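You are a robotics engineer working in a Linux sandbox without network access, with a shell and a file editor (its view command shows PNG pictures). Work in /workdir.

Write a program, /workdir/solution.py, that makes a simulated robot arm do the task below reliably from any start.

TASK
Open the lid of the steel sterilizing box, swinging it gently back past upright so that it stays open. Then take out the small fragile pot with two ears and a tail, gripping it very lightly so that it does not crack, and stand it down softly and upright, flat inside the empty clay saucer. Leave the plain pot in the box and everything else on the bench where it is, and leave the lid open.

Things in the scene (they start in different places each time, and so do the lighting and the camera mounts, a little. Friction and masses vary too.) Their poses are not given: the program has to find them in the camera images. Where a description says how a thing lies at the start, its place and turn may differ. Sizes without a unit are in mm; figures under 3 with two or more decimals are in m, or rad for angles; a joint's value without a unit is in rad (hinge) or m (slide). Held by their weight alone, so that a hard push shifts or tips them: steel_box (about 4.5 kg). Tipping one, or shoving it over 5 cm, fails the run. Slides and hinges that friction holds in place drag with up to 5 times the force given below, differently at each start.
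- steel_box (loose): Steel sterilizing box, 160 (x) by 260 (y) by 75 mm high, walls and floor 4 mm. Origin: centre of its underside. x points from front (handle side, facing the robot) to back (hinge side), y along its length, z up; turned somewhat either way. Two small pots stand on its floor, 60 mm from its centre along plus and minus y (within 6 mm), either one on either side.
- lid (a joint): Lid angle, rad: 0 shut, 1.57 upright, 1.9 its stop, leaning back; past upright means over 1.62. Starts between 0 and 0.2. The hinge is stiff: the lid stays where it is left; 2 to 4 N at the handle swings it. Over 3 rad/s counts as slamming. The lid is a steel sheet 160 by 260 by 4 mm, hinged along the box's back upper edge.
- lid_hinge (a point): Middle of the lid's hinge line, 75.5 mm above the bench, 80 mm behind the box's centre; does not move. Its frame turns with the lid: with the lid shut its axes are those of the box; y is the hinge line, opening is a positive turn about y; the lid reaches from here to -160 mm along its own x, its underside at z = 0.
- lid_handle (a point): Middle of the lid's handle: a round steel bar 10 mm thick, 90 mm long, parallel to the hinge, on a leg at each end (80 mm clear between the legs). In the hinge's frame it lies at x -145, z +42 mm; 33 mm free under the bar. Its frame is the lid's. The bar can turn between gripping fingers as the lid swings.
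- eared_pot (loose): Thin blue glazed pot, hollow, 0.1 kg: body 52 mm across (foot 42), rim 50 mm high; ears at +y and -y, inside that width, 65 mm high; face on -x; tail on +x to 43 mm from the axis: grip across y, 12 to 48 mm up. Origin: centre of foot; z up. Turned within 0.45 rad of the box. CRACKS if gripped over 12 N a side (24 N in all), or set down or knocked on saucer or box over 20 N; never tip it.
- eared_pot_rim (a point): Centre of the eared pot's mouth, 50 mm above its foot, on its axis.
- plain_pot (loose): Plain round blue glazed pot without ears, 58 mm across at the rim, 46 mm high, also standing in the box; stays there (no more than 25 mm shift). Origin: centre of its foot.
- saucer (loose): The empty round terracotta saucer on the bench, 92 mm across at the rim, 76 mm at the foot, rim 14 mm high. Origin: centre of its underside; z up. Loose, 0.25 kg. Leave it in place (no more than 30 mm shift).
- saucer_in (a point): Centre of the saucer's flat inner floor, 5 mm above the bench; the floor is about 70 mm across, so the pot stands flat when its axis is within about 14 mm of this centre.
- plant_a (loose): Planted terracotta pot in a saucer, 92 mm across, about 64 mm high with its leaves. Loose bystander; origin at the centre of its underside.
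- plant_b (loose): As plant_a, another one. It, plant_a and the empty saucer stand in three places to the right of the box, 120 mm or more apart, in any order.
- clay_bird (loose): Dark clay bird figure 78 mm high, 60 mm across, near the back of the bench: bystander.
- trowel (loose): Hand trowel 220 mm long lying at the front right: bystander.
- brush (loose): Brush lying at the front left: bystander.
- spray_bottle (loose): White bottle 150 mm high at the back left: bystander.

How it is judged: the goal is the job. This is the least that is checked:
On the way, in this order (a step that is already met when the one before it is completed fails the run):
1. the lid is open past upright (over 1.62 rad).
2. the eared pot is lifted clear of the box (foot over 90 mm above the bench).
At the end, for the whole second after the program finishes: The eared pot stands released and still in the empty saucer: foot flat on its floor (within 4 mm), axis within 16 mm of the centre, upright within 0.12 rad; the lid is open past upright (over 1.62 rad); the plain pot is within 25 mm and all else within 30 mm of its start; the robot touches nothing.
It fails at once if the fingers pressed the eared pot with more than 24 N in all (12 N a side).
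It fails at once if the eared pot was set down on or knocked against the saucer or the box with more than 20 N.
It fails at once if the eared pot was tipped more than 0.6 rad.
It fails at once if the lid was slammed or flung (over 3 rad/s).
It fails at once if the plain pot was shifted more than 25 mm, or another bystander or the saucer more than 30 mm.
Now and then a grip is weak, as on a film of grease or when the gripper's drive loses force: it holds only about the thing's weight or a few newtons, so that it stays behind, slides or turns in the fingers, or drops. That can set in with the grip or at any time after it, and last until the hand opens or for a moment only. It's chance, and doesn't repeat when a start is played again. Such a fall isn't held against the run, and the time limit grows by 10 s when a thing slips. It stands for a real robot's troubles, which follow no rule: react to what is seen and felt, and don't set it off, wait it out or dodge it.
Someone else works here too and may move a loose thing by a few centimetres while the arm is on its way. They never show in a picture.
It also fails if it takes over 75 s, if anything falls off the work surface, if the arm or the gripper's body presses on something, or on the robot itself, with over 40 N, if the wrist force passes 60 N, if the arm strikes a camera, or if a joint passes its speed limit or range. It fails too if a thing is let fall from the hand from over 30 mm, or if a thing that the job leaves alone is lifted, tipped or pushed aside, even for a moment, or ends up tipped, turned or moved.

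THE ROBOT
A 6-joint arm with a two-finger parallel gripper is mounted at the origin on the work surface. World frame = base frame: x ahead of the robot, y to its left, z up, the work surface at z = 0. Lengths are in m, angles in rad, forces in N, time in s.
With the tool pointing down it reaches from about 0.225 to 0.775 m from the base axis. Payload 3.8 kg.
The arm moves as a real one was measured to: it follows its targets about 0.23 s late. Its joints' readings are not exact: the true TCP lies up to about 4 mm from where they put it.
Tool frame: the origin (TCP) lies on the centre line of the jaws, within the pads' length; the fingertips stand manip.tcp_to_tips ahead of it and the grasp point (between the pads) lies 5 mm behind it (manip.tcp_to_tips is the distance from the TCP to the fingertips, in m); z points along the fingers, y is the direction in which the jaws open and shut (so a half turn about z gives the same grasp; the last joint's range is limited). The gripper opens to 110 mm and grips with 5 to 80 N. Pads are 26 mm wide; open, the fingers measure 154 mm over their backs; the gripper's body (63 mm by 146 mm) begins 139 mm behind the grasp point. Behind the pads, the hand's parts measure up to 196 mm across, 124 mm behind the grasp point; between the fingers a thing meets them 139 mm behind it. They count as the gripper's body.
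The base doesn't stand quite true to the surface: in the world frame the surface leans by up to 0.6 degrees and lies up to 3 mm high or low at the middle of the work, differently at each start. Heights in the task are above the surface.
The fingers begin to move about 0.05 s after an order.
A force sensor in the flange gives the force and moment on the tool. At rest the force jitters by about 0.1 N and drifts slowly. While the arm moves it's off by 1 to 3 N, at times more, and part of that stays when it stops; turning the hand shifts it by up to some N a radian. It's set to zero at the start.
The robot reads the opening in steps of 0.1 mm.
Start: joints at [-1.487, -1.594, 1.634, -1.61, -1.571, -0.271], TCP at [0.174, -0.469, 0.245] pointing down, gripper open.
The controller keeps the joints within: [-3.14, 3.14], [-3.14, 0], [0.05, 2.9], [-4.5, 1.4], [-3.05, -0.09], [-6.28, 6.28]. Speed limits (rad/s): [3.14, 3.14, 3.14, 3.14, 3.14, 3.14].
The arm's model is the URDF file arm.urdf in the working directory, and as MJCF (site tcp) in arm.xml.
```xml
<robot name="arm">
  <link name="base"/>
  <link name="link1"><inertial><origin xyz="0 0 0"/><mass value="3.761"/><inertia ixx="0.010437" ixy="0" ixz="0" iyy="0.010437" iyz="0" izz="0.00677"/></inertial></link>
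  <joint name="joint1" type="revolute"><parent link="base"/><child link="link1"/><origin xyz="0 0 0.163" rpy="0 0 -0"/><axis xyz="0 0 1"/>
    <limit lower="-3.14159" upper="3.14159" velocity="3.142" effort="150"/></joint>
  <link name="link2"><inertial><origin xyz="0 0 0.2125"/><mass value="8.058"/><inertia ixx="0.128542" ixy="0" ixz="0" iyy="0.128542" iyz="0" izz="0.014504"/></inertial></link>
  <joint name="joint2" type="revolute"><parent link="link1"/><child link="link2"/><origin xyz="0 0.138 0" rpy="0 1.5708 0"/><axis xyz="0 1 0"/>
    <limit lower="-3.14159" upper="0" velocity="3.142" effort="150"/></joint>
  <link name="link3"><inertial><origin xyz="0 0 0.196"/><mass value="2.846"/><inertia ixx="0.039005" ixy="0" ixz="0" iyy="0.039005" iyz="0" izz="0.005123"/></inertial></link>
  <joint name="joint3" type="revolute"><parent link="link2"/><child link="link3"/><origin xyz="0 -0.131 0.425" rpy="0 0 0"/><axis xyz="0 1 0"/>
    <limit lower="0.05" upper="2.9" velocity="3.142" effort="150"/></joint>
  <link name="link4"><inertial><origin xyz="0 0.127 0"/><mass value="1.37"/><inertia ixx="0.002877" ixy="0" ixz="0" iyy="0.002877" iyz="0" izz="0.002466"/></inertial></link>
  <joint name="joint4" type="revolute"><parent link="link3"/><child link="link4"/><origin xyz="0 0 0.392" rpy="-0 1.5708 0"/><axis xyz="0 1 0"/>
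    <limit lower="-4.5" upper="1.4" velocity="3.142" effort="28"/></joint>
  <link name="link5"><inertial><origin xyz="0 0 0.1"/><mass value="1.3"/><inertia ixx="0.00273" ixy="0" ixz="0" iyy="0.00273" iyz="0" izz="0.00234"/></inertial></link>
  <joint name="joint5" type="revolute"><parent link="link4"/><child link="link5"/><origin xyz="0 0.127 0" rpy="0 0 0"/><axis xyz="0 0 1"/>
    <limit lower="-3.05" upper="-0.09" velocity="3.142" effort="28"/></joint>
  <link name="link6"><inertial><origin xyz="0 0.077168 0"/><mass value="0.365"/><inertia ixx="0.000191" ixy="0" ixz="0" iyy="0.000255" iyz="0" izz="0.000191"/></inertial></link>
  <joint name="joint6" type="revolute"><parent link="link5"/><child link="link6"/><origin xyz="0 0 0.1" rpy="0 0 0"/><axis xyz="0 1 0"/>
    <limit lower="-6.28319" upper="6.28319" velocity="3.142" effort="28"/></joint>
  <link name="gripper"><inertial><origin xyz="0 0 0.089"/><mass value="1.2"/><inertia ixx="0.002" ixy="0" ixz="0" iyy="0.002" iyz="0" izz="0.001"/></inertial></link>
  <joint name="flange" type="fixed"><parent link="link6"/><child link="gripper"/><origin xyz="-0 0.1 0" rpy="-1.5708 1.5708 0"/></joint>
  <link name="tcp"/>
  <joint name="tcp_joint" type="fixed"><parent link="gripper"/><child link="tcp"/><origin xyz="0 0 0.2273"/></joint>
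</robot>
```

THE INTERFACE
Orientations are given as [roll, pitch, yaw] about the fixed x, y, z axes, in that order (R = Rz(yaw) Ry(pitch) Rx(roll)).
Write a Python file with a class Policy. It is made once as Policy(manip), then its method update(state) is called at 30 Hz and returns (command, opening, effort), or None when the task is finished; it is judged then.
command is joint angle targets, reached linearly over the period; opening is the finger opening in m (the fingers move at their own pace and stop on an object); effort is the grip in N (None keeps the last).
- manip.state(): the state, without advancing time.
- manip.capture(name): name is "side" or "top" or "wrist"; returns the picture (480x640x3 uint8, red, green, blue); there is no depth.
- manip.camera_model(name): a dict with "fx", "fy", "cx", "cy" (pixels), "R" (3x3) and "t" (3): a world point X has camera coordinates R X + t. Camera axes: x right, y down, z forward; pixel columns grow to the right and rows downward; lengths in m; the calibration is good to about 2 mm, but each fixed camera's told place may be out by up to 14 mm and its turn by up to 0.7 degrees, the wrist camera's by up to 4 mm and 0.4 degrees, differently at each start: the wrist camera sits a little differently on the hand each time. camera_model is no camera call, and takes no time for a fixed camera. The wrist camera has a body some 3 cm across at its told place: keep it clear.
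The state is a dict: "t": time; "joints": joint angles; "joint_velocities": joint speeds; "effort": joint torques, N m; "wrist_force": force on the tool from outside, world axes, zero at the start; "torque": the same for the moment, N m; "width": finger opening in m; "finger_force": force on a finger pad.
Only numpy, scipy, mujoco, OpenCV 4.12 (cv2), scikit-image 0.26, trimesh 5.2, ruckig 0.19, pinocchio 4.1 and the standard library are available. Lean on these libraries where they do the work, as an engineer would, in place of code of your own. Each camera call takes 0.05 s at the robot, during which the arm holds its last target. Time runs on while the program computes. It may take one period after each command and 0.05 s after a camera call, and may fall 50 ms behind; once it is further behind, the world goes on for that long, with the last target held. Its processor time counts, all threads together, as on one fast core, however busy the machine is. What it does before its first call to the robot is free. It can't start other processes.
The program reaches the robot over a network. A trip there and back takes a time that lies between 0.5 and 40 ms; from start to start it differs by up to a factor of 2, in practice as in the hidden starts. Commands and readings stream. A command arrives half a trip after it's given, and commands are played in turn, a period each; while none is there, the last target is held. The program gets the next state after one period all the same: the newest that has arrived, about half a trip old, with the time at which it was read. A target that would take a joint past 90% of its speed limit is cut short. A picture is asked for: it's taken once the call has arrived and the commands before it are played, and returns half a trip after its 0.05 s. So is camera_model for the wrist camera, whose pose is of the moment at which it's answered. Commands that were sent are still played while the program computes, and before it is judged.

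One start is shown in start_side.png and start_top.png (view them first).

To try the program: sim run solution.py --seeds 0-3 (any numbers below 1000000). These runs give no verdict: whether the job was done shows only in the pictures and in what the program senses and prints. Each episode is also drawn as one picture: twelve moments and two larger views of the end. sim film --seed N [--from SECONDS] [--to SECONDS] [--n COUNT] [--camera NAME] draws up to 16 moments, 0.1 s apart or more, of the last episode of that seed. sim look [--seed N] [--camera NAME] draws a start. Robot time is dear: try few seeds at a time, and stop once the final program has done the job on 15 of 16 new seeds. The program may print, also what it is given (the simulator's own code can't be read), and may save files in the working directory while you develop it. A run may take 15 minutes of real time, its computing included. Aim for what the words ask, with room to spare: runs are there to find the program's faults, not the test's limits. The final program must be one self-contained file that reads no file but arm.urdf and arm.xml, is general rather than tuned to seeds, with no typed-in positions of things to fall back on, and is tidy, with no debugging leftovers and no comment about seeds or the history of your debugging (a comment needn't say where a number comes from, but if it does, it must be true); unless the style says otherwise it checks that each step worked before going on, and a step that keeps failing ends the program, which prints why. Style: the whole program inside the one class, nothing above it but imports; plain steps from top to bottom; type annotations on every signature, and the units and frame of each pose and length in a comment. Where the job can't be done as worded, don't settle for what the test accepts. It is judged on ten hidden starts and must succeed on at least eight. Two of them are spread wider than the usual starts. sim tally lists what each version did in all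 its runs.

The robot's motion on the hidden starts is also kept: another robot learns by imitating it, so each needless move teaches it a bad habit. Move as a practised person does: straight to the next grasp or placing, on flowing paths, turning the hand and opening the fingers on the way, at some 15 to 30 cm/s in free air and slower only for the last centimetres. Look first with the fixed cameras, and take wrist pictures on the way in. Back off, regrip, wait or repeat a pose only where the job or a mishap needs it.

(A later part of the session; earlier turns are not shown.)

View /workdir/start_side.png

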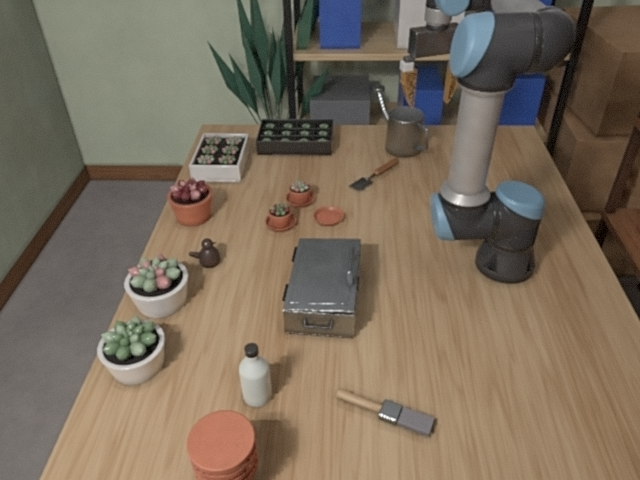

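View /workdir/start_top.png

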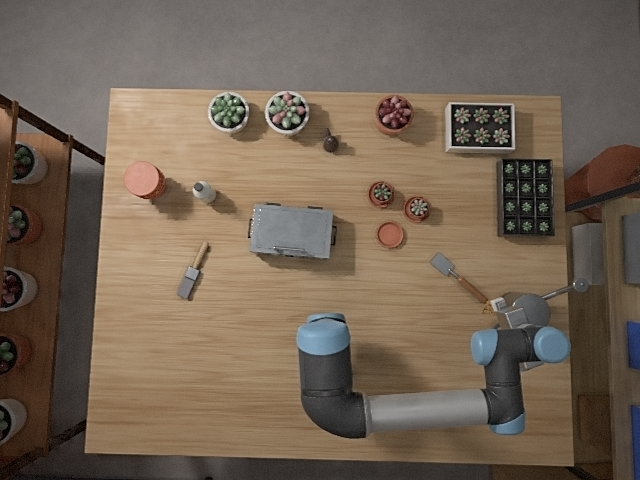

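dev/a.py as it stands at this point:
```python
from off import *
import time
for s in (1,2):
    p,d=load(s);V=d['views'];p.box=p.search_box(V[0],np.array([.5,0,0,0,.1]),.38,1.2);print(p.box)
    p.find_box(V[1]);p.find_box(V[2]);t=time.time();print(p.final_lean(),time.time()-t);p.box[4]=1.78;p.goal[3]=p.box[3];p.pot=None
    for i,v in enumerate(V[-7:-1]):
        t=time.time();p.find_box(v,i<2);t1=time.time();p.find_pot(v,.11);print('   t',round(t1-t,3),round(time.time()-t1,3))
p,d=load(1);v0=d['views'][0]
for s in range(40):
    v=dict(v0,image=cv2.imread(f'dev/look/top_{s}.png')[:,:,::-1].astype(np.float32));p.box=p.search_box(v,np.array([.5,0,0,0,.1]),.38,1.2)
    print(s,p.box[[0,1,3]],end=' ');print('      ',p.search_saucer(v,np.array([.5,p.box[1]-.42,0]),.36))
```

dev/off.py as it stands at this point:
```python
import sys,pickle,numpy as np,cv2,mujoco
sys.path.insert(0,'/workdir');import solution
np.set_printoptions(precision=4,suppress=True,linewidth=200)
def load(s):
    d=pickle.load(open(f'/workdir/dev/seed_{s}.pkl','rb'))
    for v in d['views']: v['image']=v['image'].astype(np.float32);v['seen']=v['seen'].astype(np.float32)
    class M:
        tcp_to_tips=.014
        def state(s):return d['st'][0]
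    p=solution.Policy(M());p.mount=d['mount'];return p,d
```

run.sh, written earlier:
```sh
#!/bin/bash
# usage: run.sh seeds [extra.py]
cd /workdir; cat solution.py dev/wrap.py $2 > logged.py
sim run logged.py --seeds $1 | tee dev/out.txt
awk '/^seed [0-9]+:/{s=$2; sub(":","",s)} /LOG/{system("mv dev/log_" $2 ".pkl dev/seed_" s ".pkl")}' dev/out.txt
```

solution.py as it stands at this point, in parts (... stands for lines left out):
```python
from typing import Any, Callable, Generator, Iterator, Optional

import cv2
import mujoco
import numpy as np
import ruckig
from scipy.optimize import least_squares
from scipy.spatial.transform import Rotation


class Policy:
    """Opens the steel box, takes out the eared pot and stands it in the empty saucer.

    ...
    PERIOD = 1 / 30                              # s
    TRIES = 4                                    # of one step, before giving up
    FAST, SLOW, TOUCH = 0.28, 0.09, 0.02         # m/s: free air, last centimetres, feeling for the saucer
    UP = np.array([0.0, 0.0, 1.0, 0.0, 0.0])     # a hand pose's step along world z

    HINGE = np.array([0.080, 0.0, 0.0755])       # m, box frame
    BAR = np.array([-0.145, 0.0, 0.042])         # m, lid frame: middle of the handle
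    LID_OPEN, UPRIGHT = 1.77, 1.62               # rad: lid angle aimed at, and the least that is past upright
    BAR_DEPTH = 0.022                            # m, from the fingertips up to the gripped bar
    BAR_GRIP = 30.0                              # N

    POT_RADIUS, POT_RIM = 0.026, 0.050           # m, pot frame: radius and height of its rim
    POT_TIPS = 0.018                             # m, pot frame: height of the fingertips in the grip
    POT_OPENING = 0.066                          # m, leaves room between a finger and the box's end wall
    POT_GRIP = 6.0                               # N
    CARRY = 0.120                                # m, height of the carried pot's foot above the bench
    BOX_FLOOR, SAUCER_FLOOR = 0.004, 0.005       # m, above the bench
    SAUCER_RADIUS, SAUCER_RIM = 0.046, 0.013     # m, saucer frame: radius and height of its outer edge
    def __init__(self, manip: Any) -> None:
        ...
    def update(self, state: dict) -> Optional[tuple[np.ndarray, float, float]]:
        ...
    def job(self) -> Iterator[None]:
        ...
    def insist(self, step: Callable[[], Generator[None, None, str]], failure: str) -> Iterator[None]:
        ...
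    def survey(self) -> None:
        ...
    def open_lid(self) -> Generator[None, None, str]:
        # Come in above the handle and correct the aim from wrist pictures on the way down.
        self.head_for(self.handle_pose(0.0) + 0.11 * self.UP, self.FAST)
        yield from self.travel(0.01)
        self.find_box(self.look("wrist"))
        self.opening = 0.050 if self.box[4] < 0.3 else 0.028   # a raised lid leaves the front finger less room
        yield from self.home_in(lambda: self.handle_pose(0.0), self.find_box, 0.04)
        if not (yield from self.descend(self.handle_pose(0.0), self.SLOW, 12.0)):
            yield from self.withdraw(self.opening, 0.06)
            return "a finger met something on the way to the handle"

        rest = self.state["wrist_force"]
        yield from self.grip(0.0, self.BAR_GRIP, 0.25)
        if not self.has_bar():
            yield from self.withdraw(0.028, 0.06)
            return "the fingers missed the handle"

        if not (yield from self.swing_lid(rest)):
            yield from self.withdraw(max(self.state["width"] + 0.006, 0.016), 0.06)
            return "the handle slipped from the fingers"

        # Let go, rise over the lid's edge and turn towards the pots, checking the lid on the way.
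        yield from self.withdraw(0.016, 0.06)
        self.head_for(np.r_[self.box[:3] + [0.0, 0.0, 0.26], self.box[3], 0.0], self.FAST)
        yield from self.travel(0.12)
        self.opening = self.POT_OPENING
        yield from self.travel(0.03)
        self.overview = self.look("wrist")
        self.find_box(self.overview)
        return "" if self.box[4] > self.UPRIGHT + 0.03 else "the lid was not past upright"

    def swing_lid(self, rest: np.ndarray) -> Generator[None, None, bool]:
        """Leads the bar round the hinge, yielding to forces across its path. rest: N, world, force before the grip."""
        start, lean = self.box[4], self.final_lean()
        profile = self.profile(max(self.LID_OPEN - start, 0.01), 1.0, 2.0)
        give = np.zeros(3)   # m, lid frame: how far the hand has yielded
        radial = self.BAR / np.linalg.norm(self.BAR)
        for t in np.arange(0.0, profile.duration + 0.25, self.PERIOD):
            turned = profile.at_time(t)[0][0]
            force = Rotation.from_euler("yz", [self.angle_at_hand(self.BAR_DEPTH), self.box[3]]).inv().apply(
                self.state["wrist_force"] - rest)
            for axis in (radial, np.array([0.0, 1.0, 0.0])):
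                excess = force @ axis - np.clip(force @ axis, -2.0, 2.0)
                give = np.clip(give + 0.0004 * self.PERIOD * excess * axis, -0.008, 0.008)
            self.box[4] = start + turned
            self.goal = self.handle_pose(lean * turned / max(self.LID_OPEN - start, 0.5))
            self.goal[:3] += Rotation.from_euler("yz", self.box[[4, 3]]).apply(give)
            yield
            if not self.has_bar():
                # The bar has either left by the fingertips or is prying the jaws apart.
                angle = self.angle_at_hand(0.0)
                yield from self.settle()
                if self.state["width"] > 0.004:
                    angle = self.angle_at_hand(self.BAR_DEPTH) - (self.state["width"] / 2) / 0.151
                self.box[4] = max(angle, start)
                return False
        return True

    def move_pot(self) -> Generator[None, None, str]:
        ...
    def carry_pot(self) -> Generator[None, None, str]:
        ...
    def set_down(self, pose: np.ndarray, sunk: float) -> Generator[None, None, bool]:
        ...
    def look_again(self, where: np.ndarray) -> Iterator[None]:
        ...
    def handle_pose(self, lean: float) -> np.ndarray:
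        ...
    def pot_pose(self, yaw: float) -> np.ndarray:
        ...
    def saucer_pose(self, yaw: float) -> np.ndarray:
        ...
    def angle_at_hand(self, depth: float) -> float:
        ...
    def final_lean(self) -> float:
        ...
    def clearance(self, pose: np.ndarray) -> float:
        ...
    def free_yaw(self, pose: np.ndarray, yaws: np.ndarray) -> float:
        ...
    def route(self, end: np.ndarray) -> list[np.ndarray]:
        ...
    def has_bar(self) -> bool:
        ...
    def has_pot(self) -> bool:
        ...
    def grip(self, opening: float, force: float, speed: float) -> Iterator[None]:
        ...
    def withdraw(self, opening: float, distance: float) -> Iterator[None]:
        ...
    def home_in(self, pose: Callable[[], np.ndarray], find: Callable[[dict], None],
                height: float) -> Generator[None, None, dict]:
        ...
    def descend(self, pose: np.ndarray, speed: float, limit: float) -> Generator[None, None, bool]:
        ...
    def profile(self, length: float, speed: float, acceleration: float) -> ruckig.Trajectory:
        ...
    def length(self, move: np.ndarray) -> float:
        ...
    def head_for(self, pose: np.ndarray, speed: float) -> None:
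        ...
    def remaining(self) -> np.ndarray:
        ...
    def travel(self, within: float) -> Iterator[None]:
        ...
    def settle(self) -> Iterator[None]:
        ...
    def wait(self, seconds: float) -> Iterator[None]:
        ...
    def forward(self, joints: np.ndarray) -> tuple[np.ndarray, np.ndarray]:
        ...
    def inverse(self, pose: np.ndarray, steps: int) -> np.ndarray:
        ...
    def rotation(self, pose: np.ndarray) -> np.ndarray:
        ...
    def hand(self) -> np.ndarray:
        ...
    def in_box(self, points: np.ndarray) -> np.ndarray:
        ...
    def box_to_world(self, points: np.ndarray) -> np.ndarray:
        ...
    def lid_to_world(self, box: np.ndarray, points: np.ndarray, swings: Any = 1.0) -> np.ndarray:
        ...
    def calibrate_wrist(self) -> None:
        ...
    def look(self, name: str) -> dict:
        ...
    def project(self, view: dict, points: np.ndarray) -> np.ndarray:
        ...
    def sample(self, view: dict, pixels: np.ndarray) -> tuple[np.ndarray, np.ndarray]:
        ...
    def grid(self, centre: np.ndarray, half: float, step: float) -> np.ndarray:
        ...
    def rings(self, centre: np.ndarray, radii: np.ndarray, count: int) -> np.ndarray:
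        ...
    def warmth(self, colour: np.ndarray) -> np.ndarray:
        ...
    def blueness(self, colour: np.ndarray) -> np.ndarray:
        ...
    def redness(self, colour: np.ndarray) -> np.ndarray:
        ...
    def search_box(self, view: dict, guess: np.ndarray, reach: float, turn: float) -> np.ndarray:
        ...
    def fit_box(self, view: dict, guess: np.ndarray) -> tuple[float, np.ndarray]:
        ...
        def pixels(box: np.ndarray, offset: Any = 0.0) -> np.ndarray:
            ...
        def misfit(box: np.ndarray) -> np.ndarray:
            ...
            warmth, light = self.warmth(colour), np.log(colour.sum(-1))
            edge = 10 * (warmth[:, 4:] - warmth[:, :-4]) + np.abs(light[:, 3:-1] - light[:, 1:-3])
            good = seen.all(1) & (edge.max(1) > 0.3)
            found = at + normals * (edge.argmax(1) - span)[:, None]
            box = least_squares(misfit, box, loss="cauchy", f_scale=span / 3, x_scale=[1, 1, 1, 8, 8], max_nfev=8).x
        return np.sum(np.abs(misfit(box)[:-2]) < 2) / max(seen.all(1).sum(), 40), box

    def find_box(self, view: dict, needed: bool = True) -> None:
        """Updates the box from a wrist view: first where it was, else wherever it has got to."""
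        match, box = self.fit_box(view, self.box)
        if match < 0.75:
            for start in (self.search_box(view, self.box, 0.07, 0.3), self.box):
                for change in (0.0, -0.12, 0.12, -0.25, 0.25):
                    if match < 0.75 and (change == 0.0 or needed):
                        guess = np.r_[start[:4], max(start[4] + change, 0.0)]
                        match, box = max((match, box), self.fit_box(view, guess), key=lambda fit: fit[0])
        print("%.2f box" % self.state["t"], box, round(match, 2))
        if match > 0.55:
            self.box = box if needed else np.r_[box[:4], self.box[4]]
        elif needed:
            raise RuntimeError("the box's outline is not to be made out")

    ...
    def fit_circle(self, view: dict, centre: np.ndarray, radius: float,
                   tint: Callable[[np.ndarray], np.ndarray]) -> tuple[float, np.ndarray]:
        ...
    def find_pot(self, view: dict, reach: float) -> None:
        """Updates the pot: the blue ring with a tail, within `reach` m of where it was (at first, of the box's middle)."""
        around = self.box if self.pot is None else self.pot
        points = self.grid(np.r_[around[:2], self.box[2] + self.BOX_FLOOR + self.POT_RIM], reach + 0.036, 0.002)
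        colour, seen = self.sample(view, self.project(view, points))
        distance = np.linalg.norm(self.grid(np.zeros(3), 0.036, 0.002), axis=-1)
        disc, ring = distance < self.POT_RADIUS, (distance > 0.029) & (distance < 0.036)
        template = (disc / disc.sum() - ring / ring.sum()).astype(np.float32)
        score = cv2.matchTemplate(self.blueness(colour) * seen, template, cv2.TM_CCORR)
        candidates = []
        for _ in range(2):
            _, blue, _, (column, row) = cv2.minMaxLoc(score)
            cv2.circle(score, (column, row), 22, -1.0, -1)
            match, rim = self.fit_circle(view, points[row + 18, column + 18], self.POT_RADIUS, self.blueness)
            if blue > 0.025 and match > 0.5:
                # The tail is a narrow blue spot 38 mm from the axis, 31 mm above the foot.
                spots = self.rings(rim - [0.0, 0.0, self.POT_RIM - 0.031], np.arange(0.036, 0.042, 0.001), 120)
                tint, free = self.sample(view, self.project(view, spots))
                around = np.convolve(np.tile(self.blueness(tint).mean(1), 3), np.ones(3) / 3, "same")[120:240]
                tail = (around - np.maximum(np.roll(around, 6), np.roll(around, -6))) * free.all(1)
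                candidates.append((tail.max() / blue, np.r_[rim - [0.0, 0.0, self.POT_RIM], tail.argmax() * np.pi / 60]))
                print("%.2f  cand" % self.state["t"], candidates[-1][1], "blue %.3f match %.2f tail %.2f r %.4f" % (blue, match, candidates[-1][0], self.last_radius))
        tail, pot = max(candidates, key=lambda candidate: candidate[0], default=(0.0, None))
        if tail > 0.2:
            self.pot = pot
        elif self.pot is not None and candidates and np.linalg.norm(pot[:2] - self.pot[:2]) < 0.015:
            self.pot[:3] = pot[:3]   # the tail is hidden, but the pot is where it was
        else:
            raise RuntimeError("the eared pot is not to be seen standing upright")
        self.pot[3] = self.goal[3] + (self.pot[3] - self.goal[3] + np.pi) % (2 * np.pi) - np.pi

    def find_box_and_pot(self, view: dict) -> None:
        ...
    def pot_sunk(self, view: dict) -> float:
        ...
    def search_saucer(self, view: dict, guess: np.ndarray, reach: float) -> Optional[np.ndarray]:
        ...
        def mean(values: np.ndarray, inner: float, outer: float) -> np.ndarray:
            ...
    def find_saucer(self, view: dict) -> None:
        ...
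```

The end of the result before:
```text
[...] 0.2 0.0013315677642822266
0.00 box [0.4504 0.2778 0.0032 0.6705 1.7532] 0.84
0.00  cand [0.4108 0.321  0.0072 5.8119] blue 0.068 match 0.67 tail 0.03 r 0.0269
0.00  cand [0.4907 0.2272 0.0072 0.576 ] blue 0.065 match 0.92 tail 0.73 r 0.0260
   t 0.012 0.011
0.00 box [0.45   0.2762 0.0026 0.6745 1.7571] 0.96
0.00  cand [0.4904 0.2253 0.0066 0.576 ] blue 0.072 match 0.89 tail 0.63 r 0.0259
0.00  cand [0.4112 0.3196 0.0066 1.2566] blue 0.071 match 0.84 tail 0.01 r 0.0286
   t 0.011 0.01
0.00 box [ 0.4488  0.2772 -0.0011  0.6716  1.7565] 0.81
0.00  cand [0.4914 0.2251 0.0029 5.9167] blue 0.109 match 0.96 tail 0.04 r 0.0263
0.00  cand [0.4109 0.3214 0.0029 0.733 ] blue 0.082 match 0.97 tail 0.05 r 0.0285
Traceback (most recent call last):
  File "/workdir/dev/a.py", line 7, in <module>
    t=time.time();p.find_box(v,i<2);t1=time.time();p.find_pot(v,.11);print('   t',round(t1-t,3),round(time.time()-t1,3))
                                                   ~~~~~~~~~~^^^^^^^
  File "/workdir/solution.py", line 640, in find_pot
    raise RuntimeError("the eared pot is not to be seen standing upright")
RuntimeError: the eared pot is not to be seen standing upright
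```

```bash
cd /workdir; python - <<'E'
s=open('solution.py').read()
a=s.index("        tail, pot = max(candidates");b=s.index("        else:\n            raise RuntimeError(\"the eared pot is not")
s=s[:a]+"""        tail, pot = max(candidates, key=lambda candidate: candidate[0], default=(0.0, None))
        unmoved = [place for _, place in candidates if np.linalg.norm(place[:2] - around[:2]) < 0.015]
        if tail > 0.25:
            self.pot = pot
        elif self.pot is not None and unmoved:
            self.pot[:3] = unmoved[0][:3]   # the tail is hidden, but the pot is where it was
"""+s[b:]
s=s.replace("""                around = np.convolve(np.tile(self.blueness(tint).mean(1), 3), np.ones(3) / 3, "same")[120:240]
                tail = (around - np.maximum(np.roll(around, 6), np.roll(around, -6))) * free.all(1)""","""                level = uniform_filter1d(self.blueness(tint).mean(1), 3, mode="wrap")
                tail = (level - np.maximum(np.roll(level, 6), np.roll(level, -6))) * free.all(1)""")
s=s.replace("from scipy.optimize","from scipy.ndimage import uniform_filter1d\nfrom scipy.optimize")
open('solution.py','w').write(s)
E
python dev/a.py | awk '/saucer score/{printf "%s", $0; next}1'
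```

```text
[0.425 0.29  0.    0.7   0.1  ]
0.00 box [ 0.4419  0.2786 -0.0005  0.6728  0.1407] 0.87
0.00 box [0.4406 0.2781 0.0018 0.6726 0.1744] 0.99
0.2 0.0013992786407470703
0.00 box [0.4504 0.2778 0.0032 0.6705 1.7532] 0.84
0.00  cand [0.4108 0.321  0.0072 5.8119] blue 0.068 match 0.67 tail 0.03 r 0.0269
0.00  cand [0.4907 0.2272 0.0072 0.576 ] blue 0.065 match 0.92 tail 0.73 r 0.0260
   t 0.012 0.011
0.00 box [0.45   0.2762 0.0026 0.6745 1.7571] 0.96
0.00  cand [0.4904 0.2253 0.0066 0.576 ] blue 0.072 match 0.89 tail 0.63 r 0.0259
0.00  cand [0.4112 0.3196 0.0066 1.2566] blue 0.071 match 0.84 tail 0.01 r 0.0286
   t 0.01 0.012
0.00 box [ 0.4488  0.2772 -0.0011  0.6716  1.7565] 0.81
0.00  cand [0.4914 0.2251 0.0029 5.9167] blue 0.109 match 0.96 tail 0.04 r 0.0263
0.00  cand [0.4109 0.3214 0.0029 0.733 ] blue 0.082 match 0.97 tail 0.05 r 0.0285
   t 0.012 0.01
0.00 box [ 0.4484  0.2774 -0.0011  0.6722  1.6365] 0.94
0.00  cand [0.4917 0.2254 0.0029 5.6549] blue 0.099 match 0.95 tail 0.11 r 0.0265
0.00  cand [0.4106 0.3213 0.0029 0.6807] blue 0.090 match 1.00 tail 0.02 r 0.0284
   t 0.013 0.01
0.00 box [0.4485 0.2748 0.0021 0.6722 1.7571] 0.94
0.00  cand [0.4891 0.224  0.0061 0.576 ] blue 0.077 match 0.92 tail 0.76 r 0.0258
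0.00  cand [0.4104 0.3182 0.0061 5.3931] blue 0.070 match 1.00 tail 0.05 r 0.0286
   t 0.012 0.01
0.00 box [0.4487 0.2746 0.0024 0.6723 1.7571] 0.88
0.00  cand [0.489  0.2239 0.0064 0.6283] blue 0.082 match 0.94 tail 0.74 r 0.0259
0.00  cand [0.4108 0.3181 0.0064 1.8326] blue 0.064 match 0.97 tail 0.09 r 0.0291
   t 0.009 0.012
[ 0.615  0.205  0.    -0.3    0.1  ]
0.00 box [ 0.6047  0.2082  0.0019 -0.283   0.1312] 0.92
0.00 box [ 0.6047  0.2084  0.     -0.2833  0.1242] 1.0
0.0 0.0033233165740966797
0.00 box [ 0.6156  0.2054  0.0024 -0.3182  1.7076] 0.73
0.00  cand [0.6348 0.2644 0.0064 4.3459] blue 0.122 match 0.89 tail 0.03 r 0.0289
0.00  cand [0.5945 0.1507 0.0064 5.6025] blue 0.120 match 0.94 tail 0.49 r 0.0264
   t 0.156 0.011
0.00 box [ 0.6159  0.2037  0.0021 -0.3044  1.7178] 0.83
0.00  cand [0.596  0.1482 0.0061 5.6025] blue 0.119 match 0.94 tail 0.51 r 0.0262
0.00  cand [0.6337 0.2627 0.0061 3.0892] blue 0.116 match 0.96 tail 0.02 r 0.0297
   t 0.012 0.011
0.00 box [ 0.6163  0.2033  0.0006 -0.289   1.6186] 1.0
0.00  cand [0.5992 0.1488 0.0046 1.7279] blue 0.105 match 0.82 tail 0.09 r 0.0279
0.00  cand [0.6342 0.2629 0.0046 6.1261] blue 0.103 match 0.97 tail 0.05 r 0.0296
   t 0.012 0.012
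0.00 box [ 0.6162  0.2028  0.     -0.2865  1.6885] 0.91
0.00  cand [0.6344 0.2629 0.004  2.6704] blue 0.111 match 0.97 tail 0.14 r 0.0292
0.00  cand [0.5996 0.1487 0.004  1.7802] blue 0.087 match 0.85 tail 0.13 r 0.0283
   t 0.011 0.011
0.00 box [ 0.6158  0.2027  0.0025 -0.2893  1.7178] 0.92
0.00  cand [0.5966 0.1471 0.0065 5.6025] blue 0.122 match 0.94 tail 0.57 r 0.0259
0.00  cand [0.6337 0.2607 0.0065 4.0317] blue 0.083 match 0.97 tail 0.18 r 0.0302
   t 0.01 0.011
0.00 box [ 0.6156  0.2028  0.0025 -0.289   1.7178] 0.96
0.00  cand [0.5964 0.147  0.0065 5.6025] blue 0.124 match 0.94 tail 0.56 r 0.0259
0.00  cand [0.633  0.2607 0.0065 4.0317] blue 0.060 match 0.94 tail 0.26 r 0.0296
   t 0.009 0.01
0 [ 0.6    0.215 -0.5  ] saucer score 0.74 0.08       [ 0.506 -0.271  0.   ]
1 [0.425 0.29  0.7  ] saucer score 0.71 0.09       [ 0.644 -0.235  0.   ]
2 [ 0.595  0.225 -0.3  ] saucer score 0.71 0.08       [ 0.512 -0.36   0.   ]
3 [ 0.48  0.11 -0.3 ] saucer score 0.68 0.02       [ 0.515 -0.322  0.   ]
4 [ 0.505  0.21  -0.6  ] saucer score 0.71 0.08       [ 0.521 -0.168  0.   ]
5 [ 0.42   0.305 -0.2  ] saucer score 0.77 0.04       [ 0.668 -0.184  0.   ]
6 [ 0.575  0.14  -0.6  ] saucer score 0.67 0.08       [ 0.566 -0.241  0.   ]
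7 [ 0.61  0.15 -0.3 ] saucer score 0.66 0.04       [ 0.41  -0.354  0.   ]
8 [0.495 0.235 0.2  ] saucer score 0.75 0.08       [ 0.461 -0.215  0.   ]
9 [ 0.55  0.09 -0.2 ] saucer score 0.61 0.03       [ 0.5   -0.117  0.   ]
10 [ 0.63   0.125 -0.1  ] saucer score 0.69 0.05       [ 0.584 -0.316  0.   ]
11 [ 0.6   0.14 -0.3 ] saucer score 0.71 0.02       [ 0.467 -0.277  0.   ]
12 [ 0.595  0.165 -0.6  ] saucer score 0.62 0.07       [ 0.527 -0.063  0.   ]
13 [0.485 0.21  0.   ] saucer score 0.69 0.10       [ 0.545 -0.276  0.   ]
14 [0.625 0.22  0.   ] saucer score 0.71 0.06       [ 0.593 -0.185  0.   ]
15 [0.52  0.295 0.   ] saucer score 0.69 0.12       [ 0.53  -0.188  0.   ]
16 [0.56  0.215 0.1  ] saucer score 0.71 0.12       [ 0.491 -0.367  0.   ]
17 [ 0.555  0.16  -0.1  ] saucer score 0.72 0.08       [ 0.536 -0.443  0.   ]
18 [ 0.49  0.14 -0.5 ] saucer score 0.66 0.09       [ 0.5   -0.211  0.   ]
19 [ 0.575  0.135 -0.3  ] saucer score 0.83 0.04       [ 0.557 -0.144  0.   ]
20 [ 0.47  0.19 -0.3 ] saucer score 0.69 0.06       [ 0.542 -0.182  0.   ]
21 [0.555 0.305 0.   ] saucer score 0.76 0.09       [ 0.443 -0.271  0.   ]
22 [0.55  0.165 0.5  ] saucer score 0.78 0.12       [ 0.68  -0.186  0.   ]
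23 [ 0.525  0.295 -0.3  ] saucer score 0.73 0.07       [ 0.503 -0.26   0.   ]
24 [0.555 0.21  0.2  ] saucer score 0.70 0.10       [ 0.509 -0.099  0.   ]
25 [ 0.61   0.105 -0.4  ] saucer score 0.72 0.04       [ 0.602 -0.207  0.   ]
26 [0.575 0.165 0.1  ] saucer score 0.65 0.05       [ 0.608 -0.072  0.   ]
27 [ 0.58   0.225 -0.4  ] saucer score 0.73 0.07       [ 0.56 -0.24  0.  ]
28 [0.42 0.24 0.2 ] saucer score 0.77 0.07       [ 0.425 -0.168  0.   ]
29 [0.41  0.245 0.4  ] saucer score 0.78 0.09       [ 0.704 -0.106  0.   ]
30 [0.455 0.14  0.   ] saucer score 0.75 0.18       [ 0.452 -0.238  0.   ]
31 [ 0.49  0.07 -0.1 ] saucer score 0.60 0.09       [ 0.515 -0.224  0.   ]
32 [0.47 0.3  0.1 ] saucer score 0.67 0.13       [ 0.569 -0.177  0.   ]
33 [ 0.59  0.15 -0.5 ] saucer score 0.83 0.10       [ 0.512 -0.39   0.   ]
34 [0.495 0.3   0.1  ] saucer score 0.72 0.08       [ 0.557 -0.384  0.   ]
35 [0.58 0.08 0.  ] saucer score 0.67 0.12       [ 0.5  -0.16  0.  ]
36 [ 0.55   0.125 -0.3  ] saucer score 0.70 0.11       [ 0.545 -0.292  0.   ]
37 [ 0.585  0.22  -0.2  ] saucer score 0.70 0.08       [ 0.353 -0.281  0.   ]
38 [ 0.555  0.065 -0.4  ] saucer score 0.78 0.11       [ 0.434 -0.304  0.   ]
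39 [ 0.565  0.125 -0.1  ] saucer score 0.58 0.11       [ 0.536 -0.085  0.   ]
```

```bash
cd /workdir; cat > dev/a.py <<'E'
from off import *
o=[]
for s in (1,2):
    p,d=load(s);v=d['views'][-1];a=cv2.imread(f'dev/look/side_{s}.png');b=v['image'][:,:,::-1].astype(np.uint8)
    u,w=p.project(v,v['vars']['box'][:3]).astype(int);c=lambda i:cv2.resize(i[w-60:w+60,u-70:u+70],None,fx=4.5,fy=4.5,interpolation=cv2.INTER_CUBIC)
    o.append(np.hstack([c(a),c(b),c(np.dstack([a[...,1],a[...,1],b[...,1]]))]))
cv2.imwrite('dev/s.png',np.vstack(o))
E
python dev/a.py
```

View /workdir/dev/s.png

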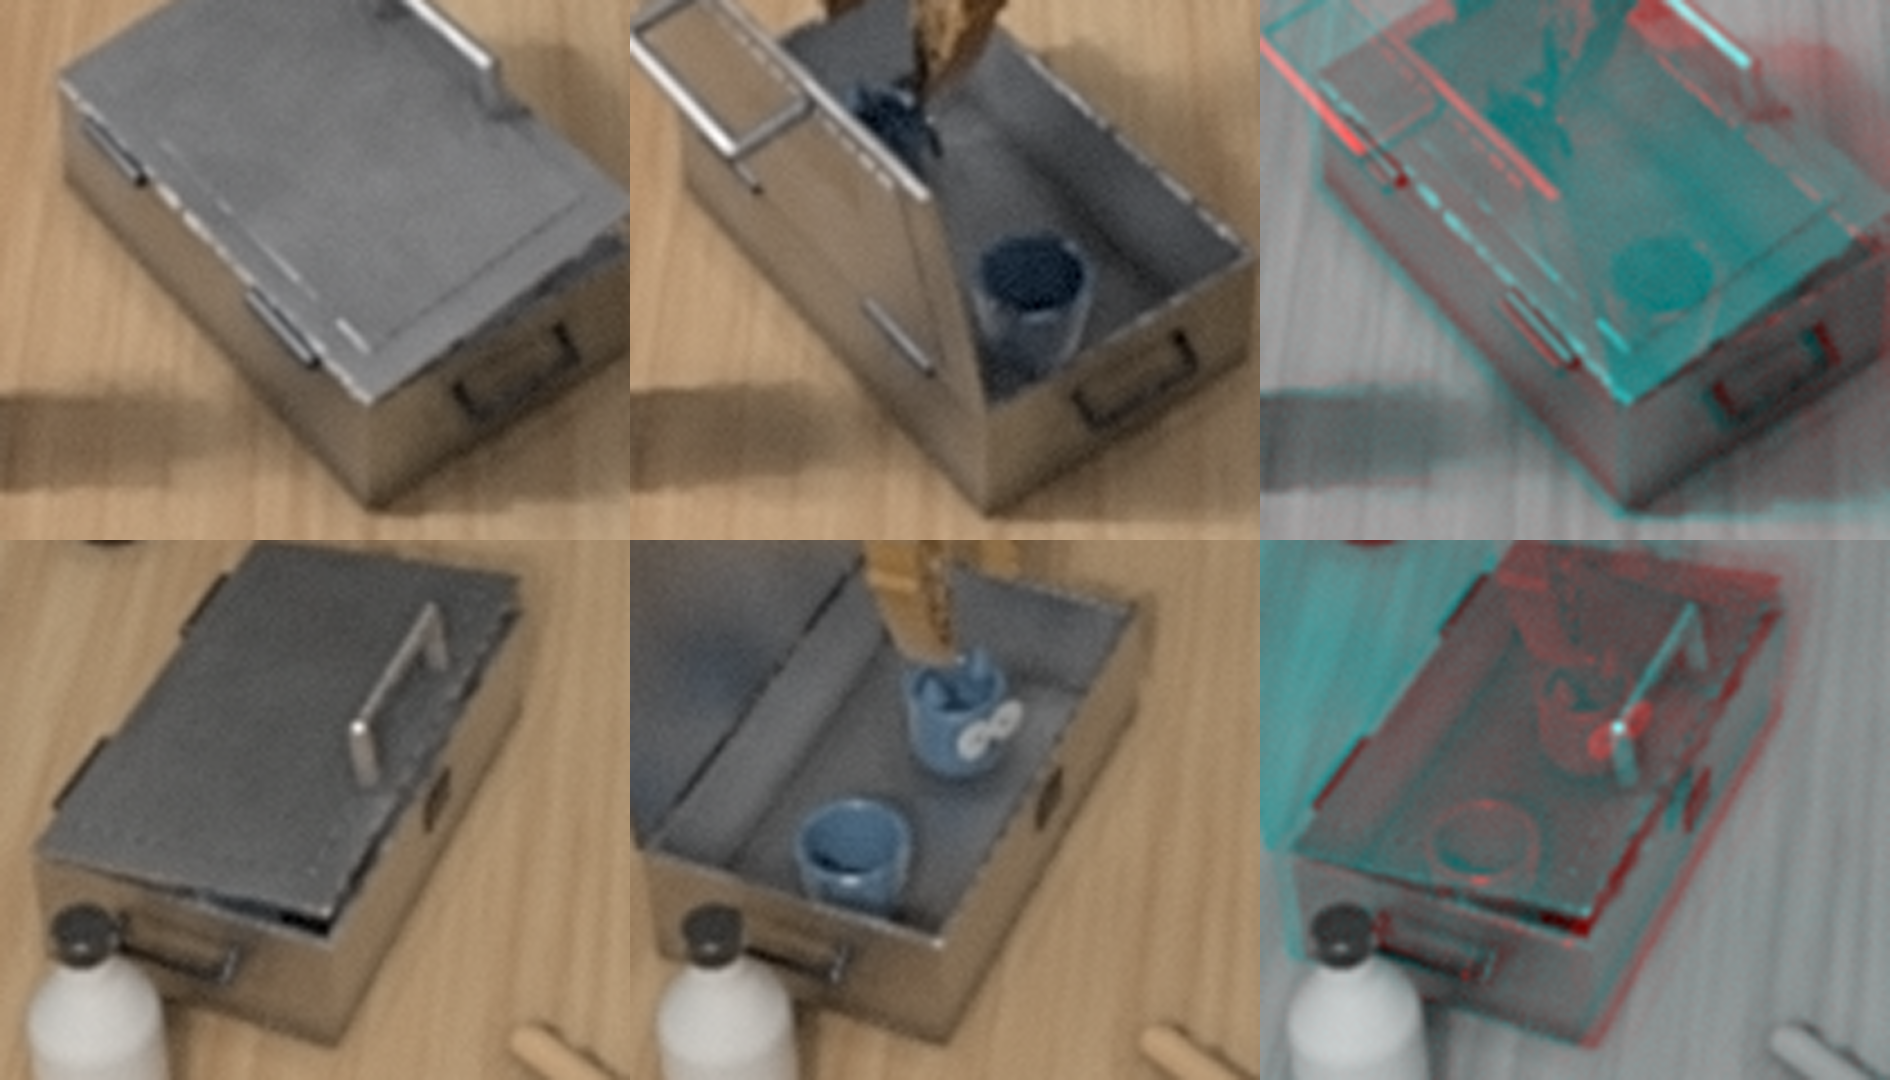

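```bash
cd /workdir; python - <<'E'
s=open('solution.py').read()
a=s.index("        give = np.zeros(3)   # m, lid frame");b=s.index("            yield\n            if not self.has_bar():")
s=s[:a]+'''        give = np.zeros(3)   # m, lid frame: how far the hand has yielded
        radial = self.BAR / np.linalg.norm(self.BAR)
        for t in np.arange(0.0, profile.duration + 0.25, self.PERIOD):
            # The box stays put best if the bar is drawn outwards while it rises and pressed inwards over the top.
            angle = self.angle_at_hand(self.BAR_DEPTH)
            force = Rotation.from_euler("yz", [angle, self.box[3]]).inv().apply(self.state["wrist_force"] - rest)
            pressing = (-15.0, -2.0) if angle < self.CREST else (0.0, 20.0)
            for axis, allowed in ((radial, pressing), (np.array([0.0, 1.0, 0.0]), (-2.0, 2.0))):
                excess = force @ axis - np.clip(force @ axis, *allowed)
                give = np.clip(give + 0.0004 * self.PERIOD * excess * axis, -0.006, 0.006)
            self.box[4] = start + profile.at_time(t)[0][0]
            self.goal = self.handle_pose(lean * (self.box[4] - start) / max(self.LID_OPEN - start, 0.5))
            self.goal[:3] += Rotation.from_euler("yz", self.box[[4, 3]]).apply(give)
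            self.goal[2] += 0.005 * max(min(self.box[4], self.CREST) - start, 0.0)   # the bar rolls down the front pad
'''+s[b:]
s=s.replace("""    BAR_DEPTH = 0.022 ""","""    CREST = 1.0                                  # rad, lid angle at which the handle nears the top of its arc
    BAR_DEPTH = 0.024 """).replace("BAR_GRIP = 30.0","BAR_GRIP = 22.0")
s=s.replace("needed: bool = True","needed: bool = True").replace("if match < 0.75:","if match < 0.7:").replace("if match < 0.75 and","if match < 0.7 and")
s=s.replace("        if tail > 0.25:","        if tail > 0.3:")
open('solution.py','w').write(s)
E
cat > dev/swing.py <<'E'
from off import *
R=solution.Rotation
for s in sys.argv[1].split(','):
    p,d=load(s);S=d['st'];I=[i for i,x in enumerate(S) if 'swing' in x['phase']];g=[i for i,x in enumerate(S) if 'grip' in x['phase']][0];rest=S[g]['wrist_force'];p.box=S[I[0]]['box']
    rows=[]
    for i in I:
        p.state=S[i];a=p.angle_at_hand(.024);F=-R.from_euler('z',-p.box[3]).apply(S[i]['wrist_force']-rest);ph=a+.282
        rows.append([a,F[0]*np.sin(ph)+F[2]*np.cos(ph),F[0]*np.cos(ph)-F[2]*np.sin(ph),*F])
    rows=np.array(rows);bins=np.arange(.2,1.81,.2);M=np.array([rows[np.abs(rows[:,0]-b)<.1].mean(0) if (np.abs(rows[:,0]-b)<.1).any() else np.zeros(6) for b in bins])
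    B=[v['vars']['box'] for v in d['views'] if v['time']>S[I[-1]]['t']]
    print('seed',s,'slide',R.from_euler('z',-p.box[3]).apply(B[1][:3]-p.box[:3])*1000 if len(B)>1 else '', B[1][4] if len(B)>1 else '')
    for n,k in (('Ft',1),('Pin',2),('Fx',3),('Fy',4)):print('   ',n.ljust(4),np.round(M[:,k],1))
E
dev/run.sh 1-4; python dev/swing.py 1,2,3,4
```

```text
seed 1: ran (19.42 s, 0.08 s of it while the program computed)
  peaks (forces smoothed over 0.04 s; joint_speed as a share of its limit): {'wrist_N': 13.03, 'joint_speed': 0.55}
  printed:
    saucer score 0.72 0.10
    shifts [-0.0046 -0.0034]
    3.28 box [0.4349 0.2735 0.0084 0.6738 0.1263] 0.81
    3.85 box [0.4375 0.2755 0.0018 0.671  0.1748] 0.95
    9.32 box [0.4413 0.2748 0.002  0.6704 1.7569] 0.85
    9.32  cand [0.4039 0.3187 0.006  5.6549] blue 0.067 match 0.83 tail 0.05 r 0.0251
    9.32  cand [0.4823 0.2242 0.006  0.6283] blue 0.065 match 0.95 tail 0.69 r 0.0263
    10.28 box [0.4417 0.2728 0.0038 0.6712 1.7569] 1.0
    10.28  cand [0.4814 0.2227 0.0078 0.576 ] blue 0.077 match 0.95 tail 0.69 r 0.0257
    12.62 held [-0.0013 -0.0002  0.    ] 0.91 0.0254
    saucer score 0.89 0.01
    14.78 saucer [ 0.665  -0.259   0.0038] [ 0.6659 -0.2579  0.0038] 1.0 0.0455
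    saucer score 0.86 0.00
    15.42 saucer [ 0.6659 -0.2579  0.0038] [ 0.6653 -0.2586  0.0038] 1.0 0.0457
    15.42 held [-0.0014  0.0005  0.    ] 0.94 0.0247
    18.12  cand [ 0.6653 -0.2592  0.0078  0.576 ] blue 0.065 match 0.97 tail 0.75 r 0.0249
    final [-0.     -0.0006]
    Done: the lid is open and the eared pot stands in the saucer.
    LOG 0.09059
seed 2: ran (19.92 s, 0.14 s of it while the program computed)
  peaks (forces smoothed over 0.04 s; joint_speed as a share of its limit): {'wrist_N': 11.29, 'joint_speed': 0.61}
  printed:
    saucer score 0.69 0.08
    shifts [0.     0.0006]
    3.42 box [ 0.6061  0.2098  0.0021 -0.2853  0.1284] 0.93
    4.02 box [ 0.605   0.2082 -0.0003 -0.2837  0.1267] 0.99
    9.52 box [ 0.6069  0.2063  0.0025 -0.3092  1.7575] 0.7
    9.52  cand [0.5867 0.1508 0.0065 5.6025] blue 0.127 match 0.94 tail 0.43 r 0.0262
    9.52  cand [0.6266 0.2641 0.0065 1.2043] blue 0.121 match 0.86 tail 0.04 r 0.0285
    10.54 box [ 0.6068  0.2014 -0.0002 -0.2926  1.6987] 0.98
    10.54  cand [0.5876 0.1454 0.0038 5.6025] blue 0.113 match 0.94 tail 0.62 r 0.0260
    12.90 held [-0.0006  0.0008  0.    ] 0.94 0.0263
    saucer score 0.87 0.08
    15.27 saucer [ 0.542  -0.398  -0.0002] [ 0.5442 -0.3974 -0.0002] 1.0 0.0465
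    saucer score 0.87 0.05
    15.86 saucer [ 0.5442 -0.3944 -0.0002] [ 0.5431 -0.3952 -0.0002] 1.0 0.0459
    15.86 held [-0.0007  0.0011  0.    ] 0.97 0.0253
    18.62  cand [ 0.5419 -0.3949  0.0038  5.6025] blue 0.124 match 0.94 tail 0.53 r 0.0249
    final [-0.0012  0.0003]
    Done: the lid is open and the eared pot stands in the saucer.
    LOG 0.04886
seed 3: ran (15.73 s, 0.23 s of it while the program computed)
  peaks (forces smoothed over 0.04 s; joint_speed as a share of its limit): {'wrist_N': 16.21, 'joint_speed': 0.62}
  printed:
    saucer score 0.68 0.02
    shifts [-0.0023  0.0051]
    2.84 box [ 0.4747  0.1123  0.0027 -0.2146  0.116 ] 0.93
    3.43 box [ 0.475   0.1126  0.0021 -0.2139  0.1188] 0.99
    8.90 box [ 0.4769  0.108   0.0007 -0.2356  1.7358] 0.79
    8.90  cand [0.4639 0.0454 0.0047 5.7596] blue 0.123 match 0.94 tail 0.56 r 0.0258
    8.90  cand [0.4849 0.1664 0.0047 1.0996] blue 0.120 match 0.98 tail 0.02 r 0.0242
    10.04 box [ 0.475   0.1052 -0.0043 -0.2346  1.7358] 0.72
    10.04  cand [ 0.4631  0.0437 -0.0003  5.7596] blue 0.112 match 0.94 tail 0.71 r 0.0263
    12.47 held [-0.0007  0.0023  0.    ] 0.87 0.0269
    saucer score 0.16 0.01
    Stopped: the empty saucer is not to be seen.
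    LOG 0.05845
seed 4: ran (19.39 s, 0.08 s of it while the program computed)
  peaks (forces smoothed over 0.04 s; joint_speed as a share of its limit): {'wrist_N': 16.12, 'joint_speed': 0.67}
  printed:
    saucer score 0.71 0.08
    shifts [-0.0017  0.    ]
    3.35 box [ 0.5227  0.2075  0.0017 -0.5357  0.1498] 0.93
    3.92 box [ 0.5226  0.2062  0.0014 -0.5302  0.1413] 0.92
    9.41 box [ 0.5224  0.2037  0.0011 -0.5316  1.7496] 0.91
    9.41  cand [0.4954 0.1504 0.0051 5.4454] blue 0.092 match 0.89 tail 0.60 r 0.0259
    9.41  cand [0.553  0.2535 0.0051 4.4506] blue 0.090 match 0.89 tail 0.03 r 0.0290
    10.38 box [ 0.5211  0.2043 -0.0008 -0.5281  1.6365] 1.0
    10.38  cand [0.4939 0.1511 0.0032 5.4454] blue 0.077 match 0.96 tail 0.75 r 0.0261
    12.74 held [-0.0007  0.0006  0.    ] 0.87 0.0266
    saucer score 0.40 0.10
    14.57 saucer [ 0.557  -0.189  -0.0008] [ 0.557  -0.189  -0.0008] 0.0 0.0266
    saucer score 0.76 0.14
    15.20 saucer [ 0.551  -0.171  -0.0008] [ 0.5535 -0.1738 -0.0008] 1.0 0.0473
    saucer score 0.84 0.15
    15.43 saucer [ 0.5505 -0.1738 -0.0008] [ 0.5525 -0.1735 -0.0008] 1.0 0.0467
    15.43 held [-0.0016  0.0003  0.    ] 0.9 0.0261
    18.09  cand [ 0.5522 -0.1738  0.0032  5.4454] blue 0.083 match 0.92 tail 0.67 r 0.0252
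    final [-0.0003 -0.0003]
    Done: the lid is open and the eared pot stands in the saucer.
    LOG 0.07618
seed 1 drawn, picture: /workdir/pics/film_11_1.png
seed 2 drawn, picture: /workdir/pics/film_11_2.png
seed 3 drawn, picture: /workdir/pics/film_11_3.png
seed 4 drawn, picture: /workdir/pics/film_11_4.png
4 run
seed 1 slide [ 2.5154 -2.8781  0.1367] 1.7569066103824893
    Ft   [3.8 8.8 7.5 7.4 7.1 7.2 6.4 5.5 5.5]
    Pin  [-0.4 -4.1 -3.6 -9.2 -9.9 -6.1 -2.4  0.7  1.3]
    Fx   [1.5 2.2 3.6 2.4 4.  6.6 6.5 5.  4.4]
    Fy   [1.  1.5 2.1 3.  4.1 3.9 3.1 3.5 3.9]
seed 2 slide [ 2.3357 -1.2978  2.8111] 1.7575112583818984
    Ft   [4.7 9.8 9.5 8.9 8.5 8.1 8.3 7.9 7.2]
    Pin  [ 1.   4.4  2.8 -0.7 -2.1  1.   1.7  1.8  0.1]
    Fx   [3.1 9.6 9.2 7.6 7.5 8.2 8.1 7.  6.5]
    Fy   [-0.2  2.8  4.4  5.6  5.4  5.5  4.6  3.3  2. ]
seed 3 slide [ 2.8048 -4.0962 -1.4013] 1.7358481530987737
    Ft   [6.4 9.9 9.4 9.5 8.6 8.8 8.1 7.1 6.8]
    Pin  [ -1.4  -0.2  -1.1  -9.8 -12.6  -6.8   0.5   2.2   1.4]
    Fx   [1.6 5.9 6.6 3.9 4.6 8.  7.9 6.  5.5]
    Fy   [-0.5  2.8  5.2  5.1  5.5  2.8  2.7  2.3  2.4]
seed 4 slide [ 1.0842 -2.2621 -0.2449] 1.7496227017957204
    Ft   [3.6 6.6 6.5 5.8 5.5 5.4 4.3 3.7 3.9]
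    Pin  [ -2.8  -3.4  -5.2 -11.  -14.1  -9.1  -2.6   0.4   0. ]
    Fx   [-0.8  1.5  1.6 -0.   1.1  4.3  4.5  3.4  3.5]
    Fy   [-1.   2.8  5.5  6.6  5.4  4.2  4.2  4.   2.8]
```

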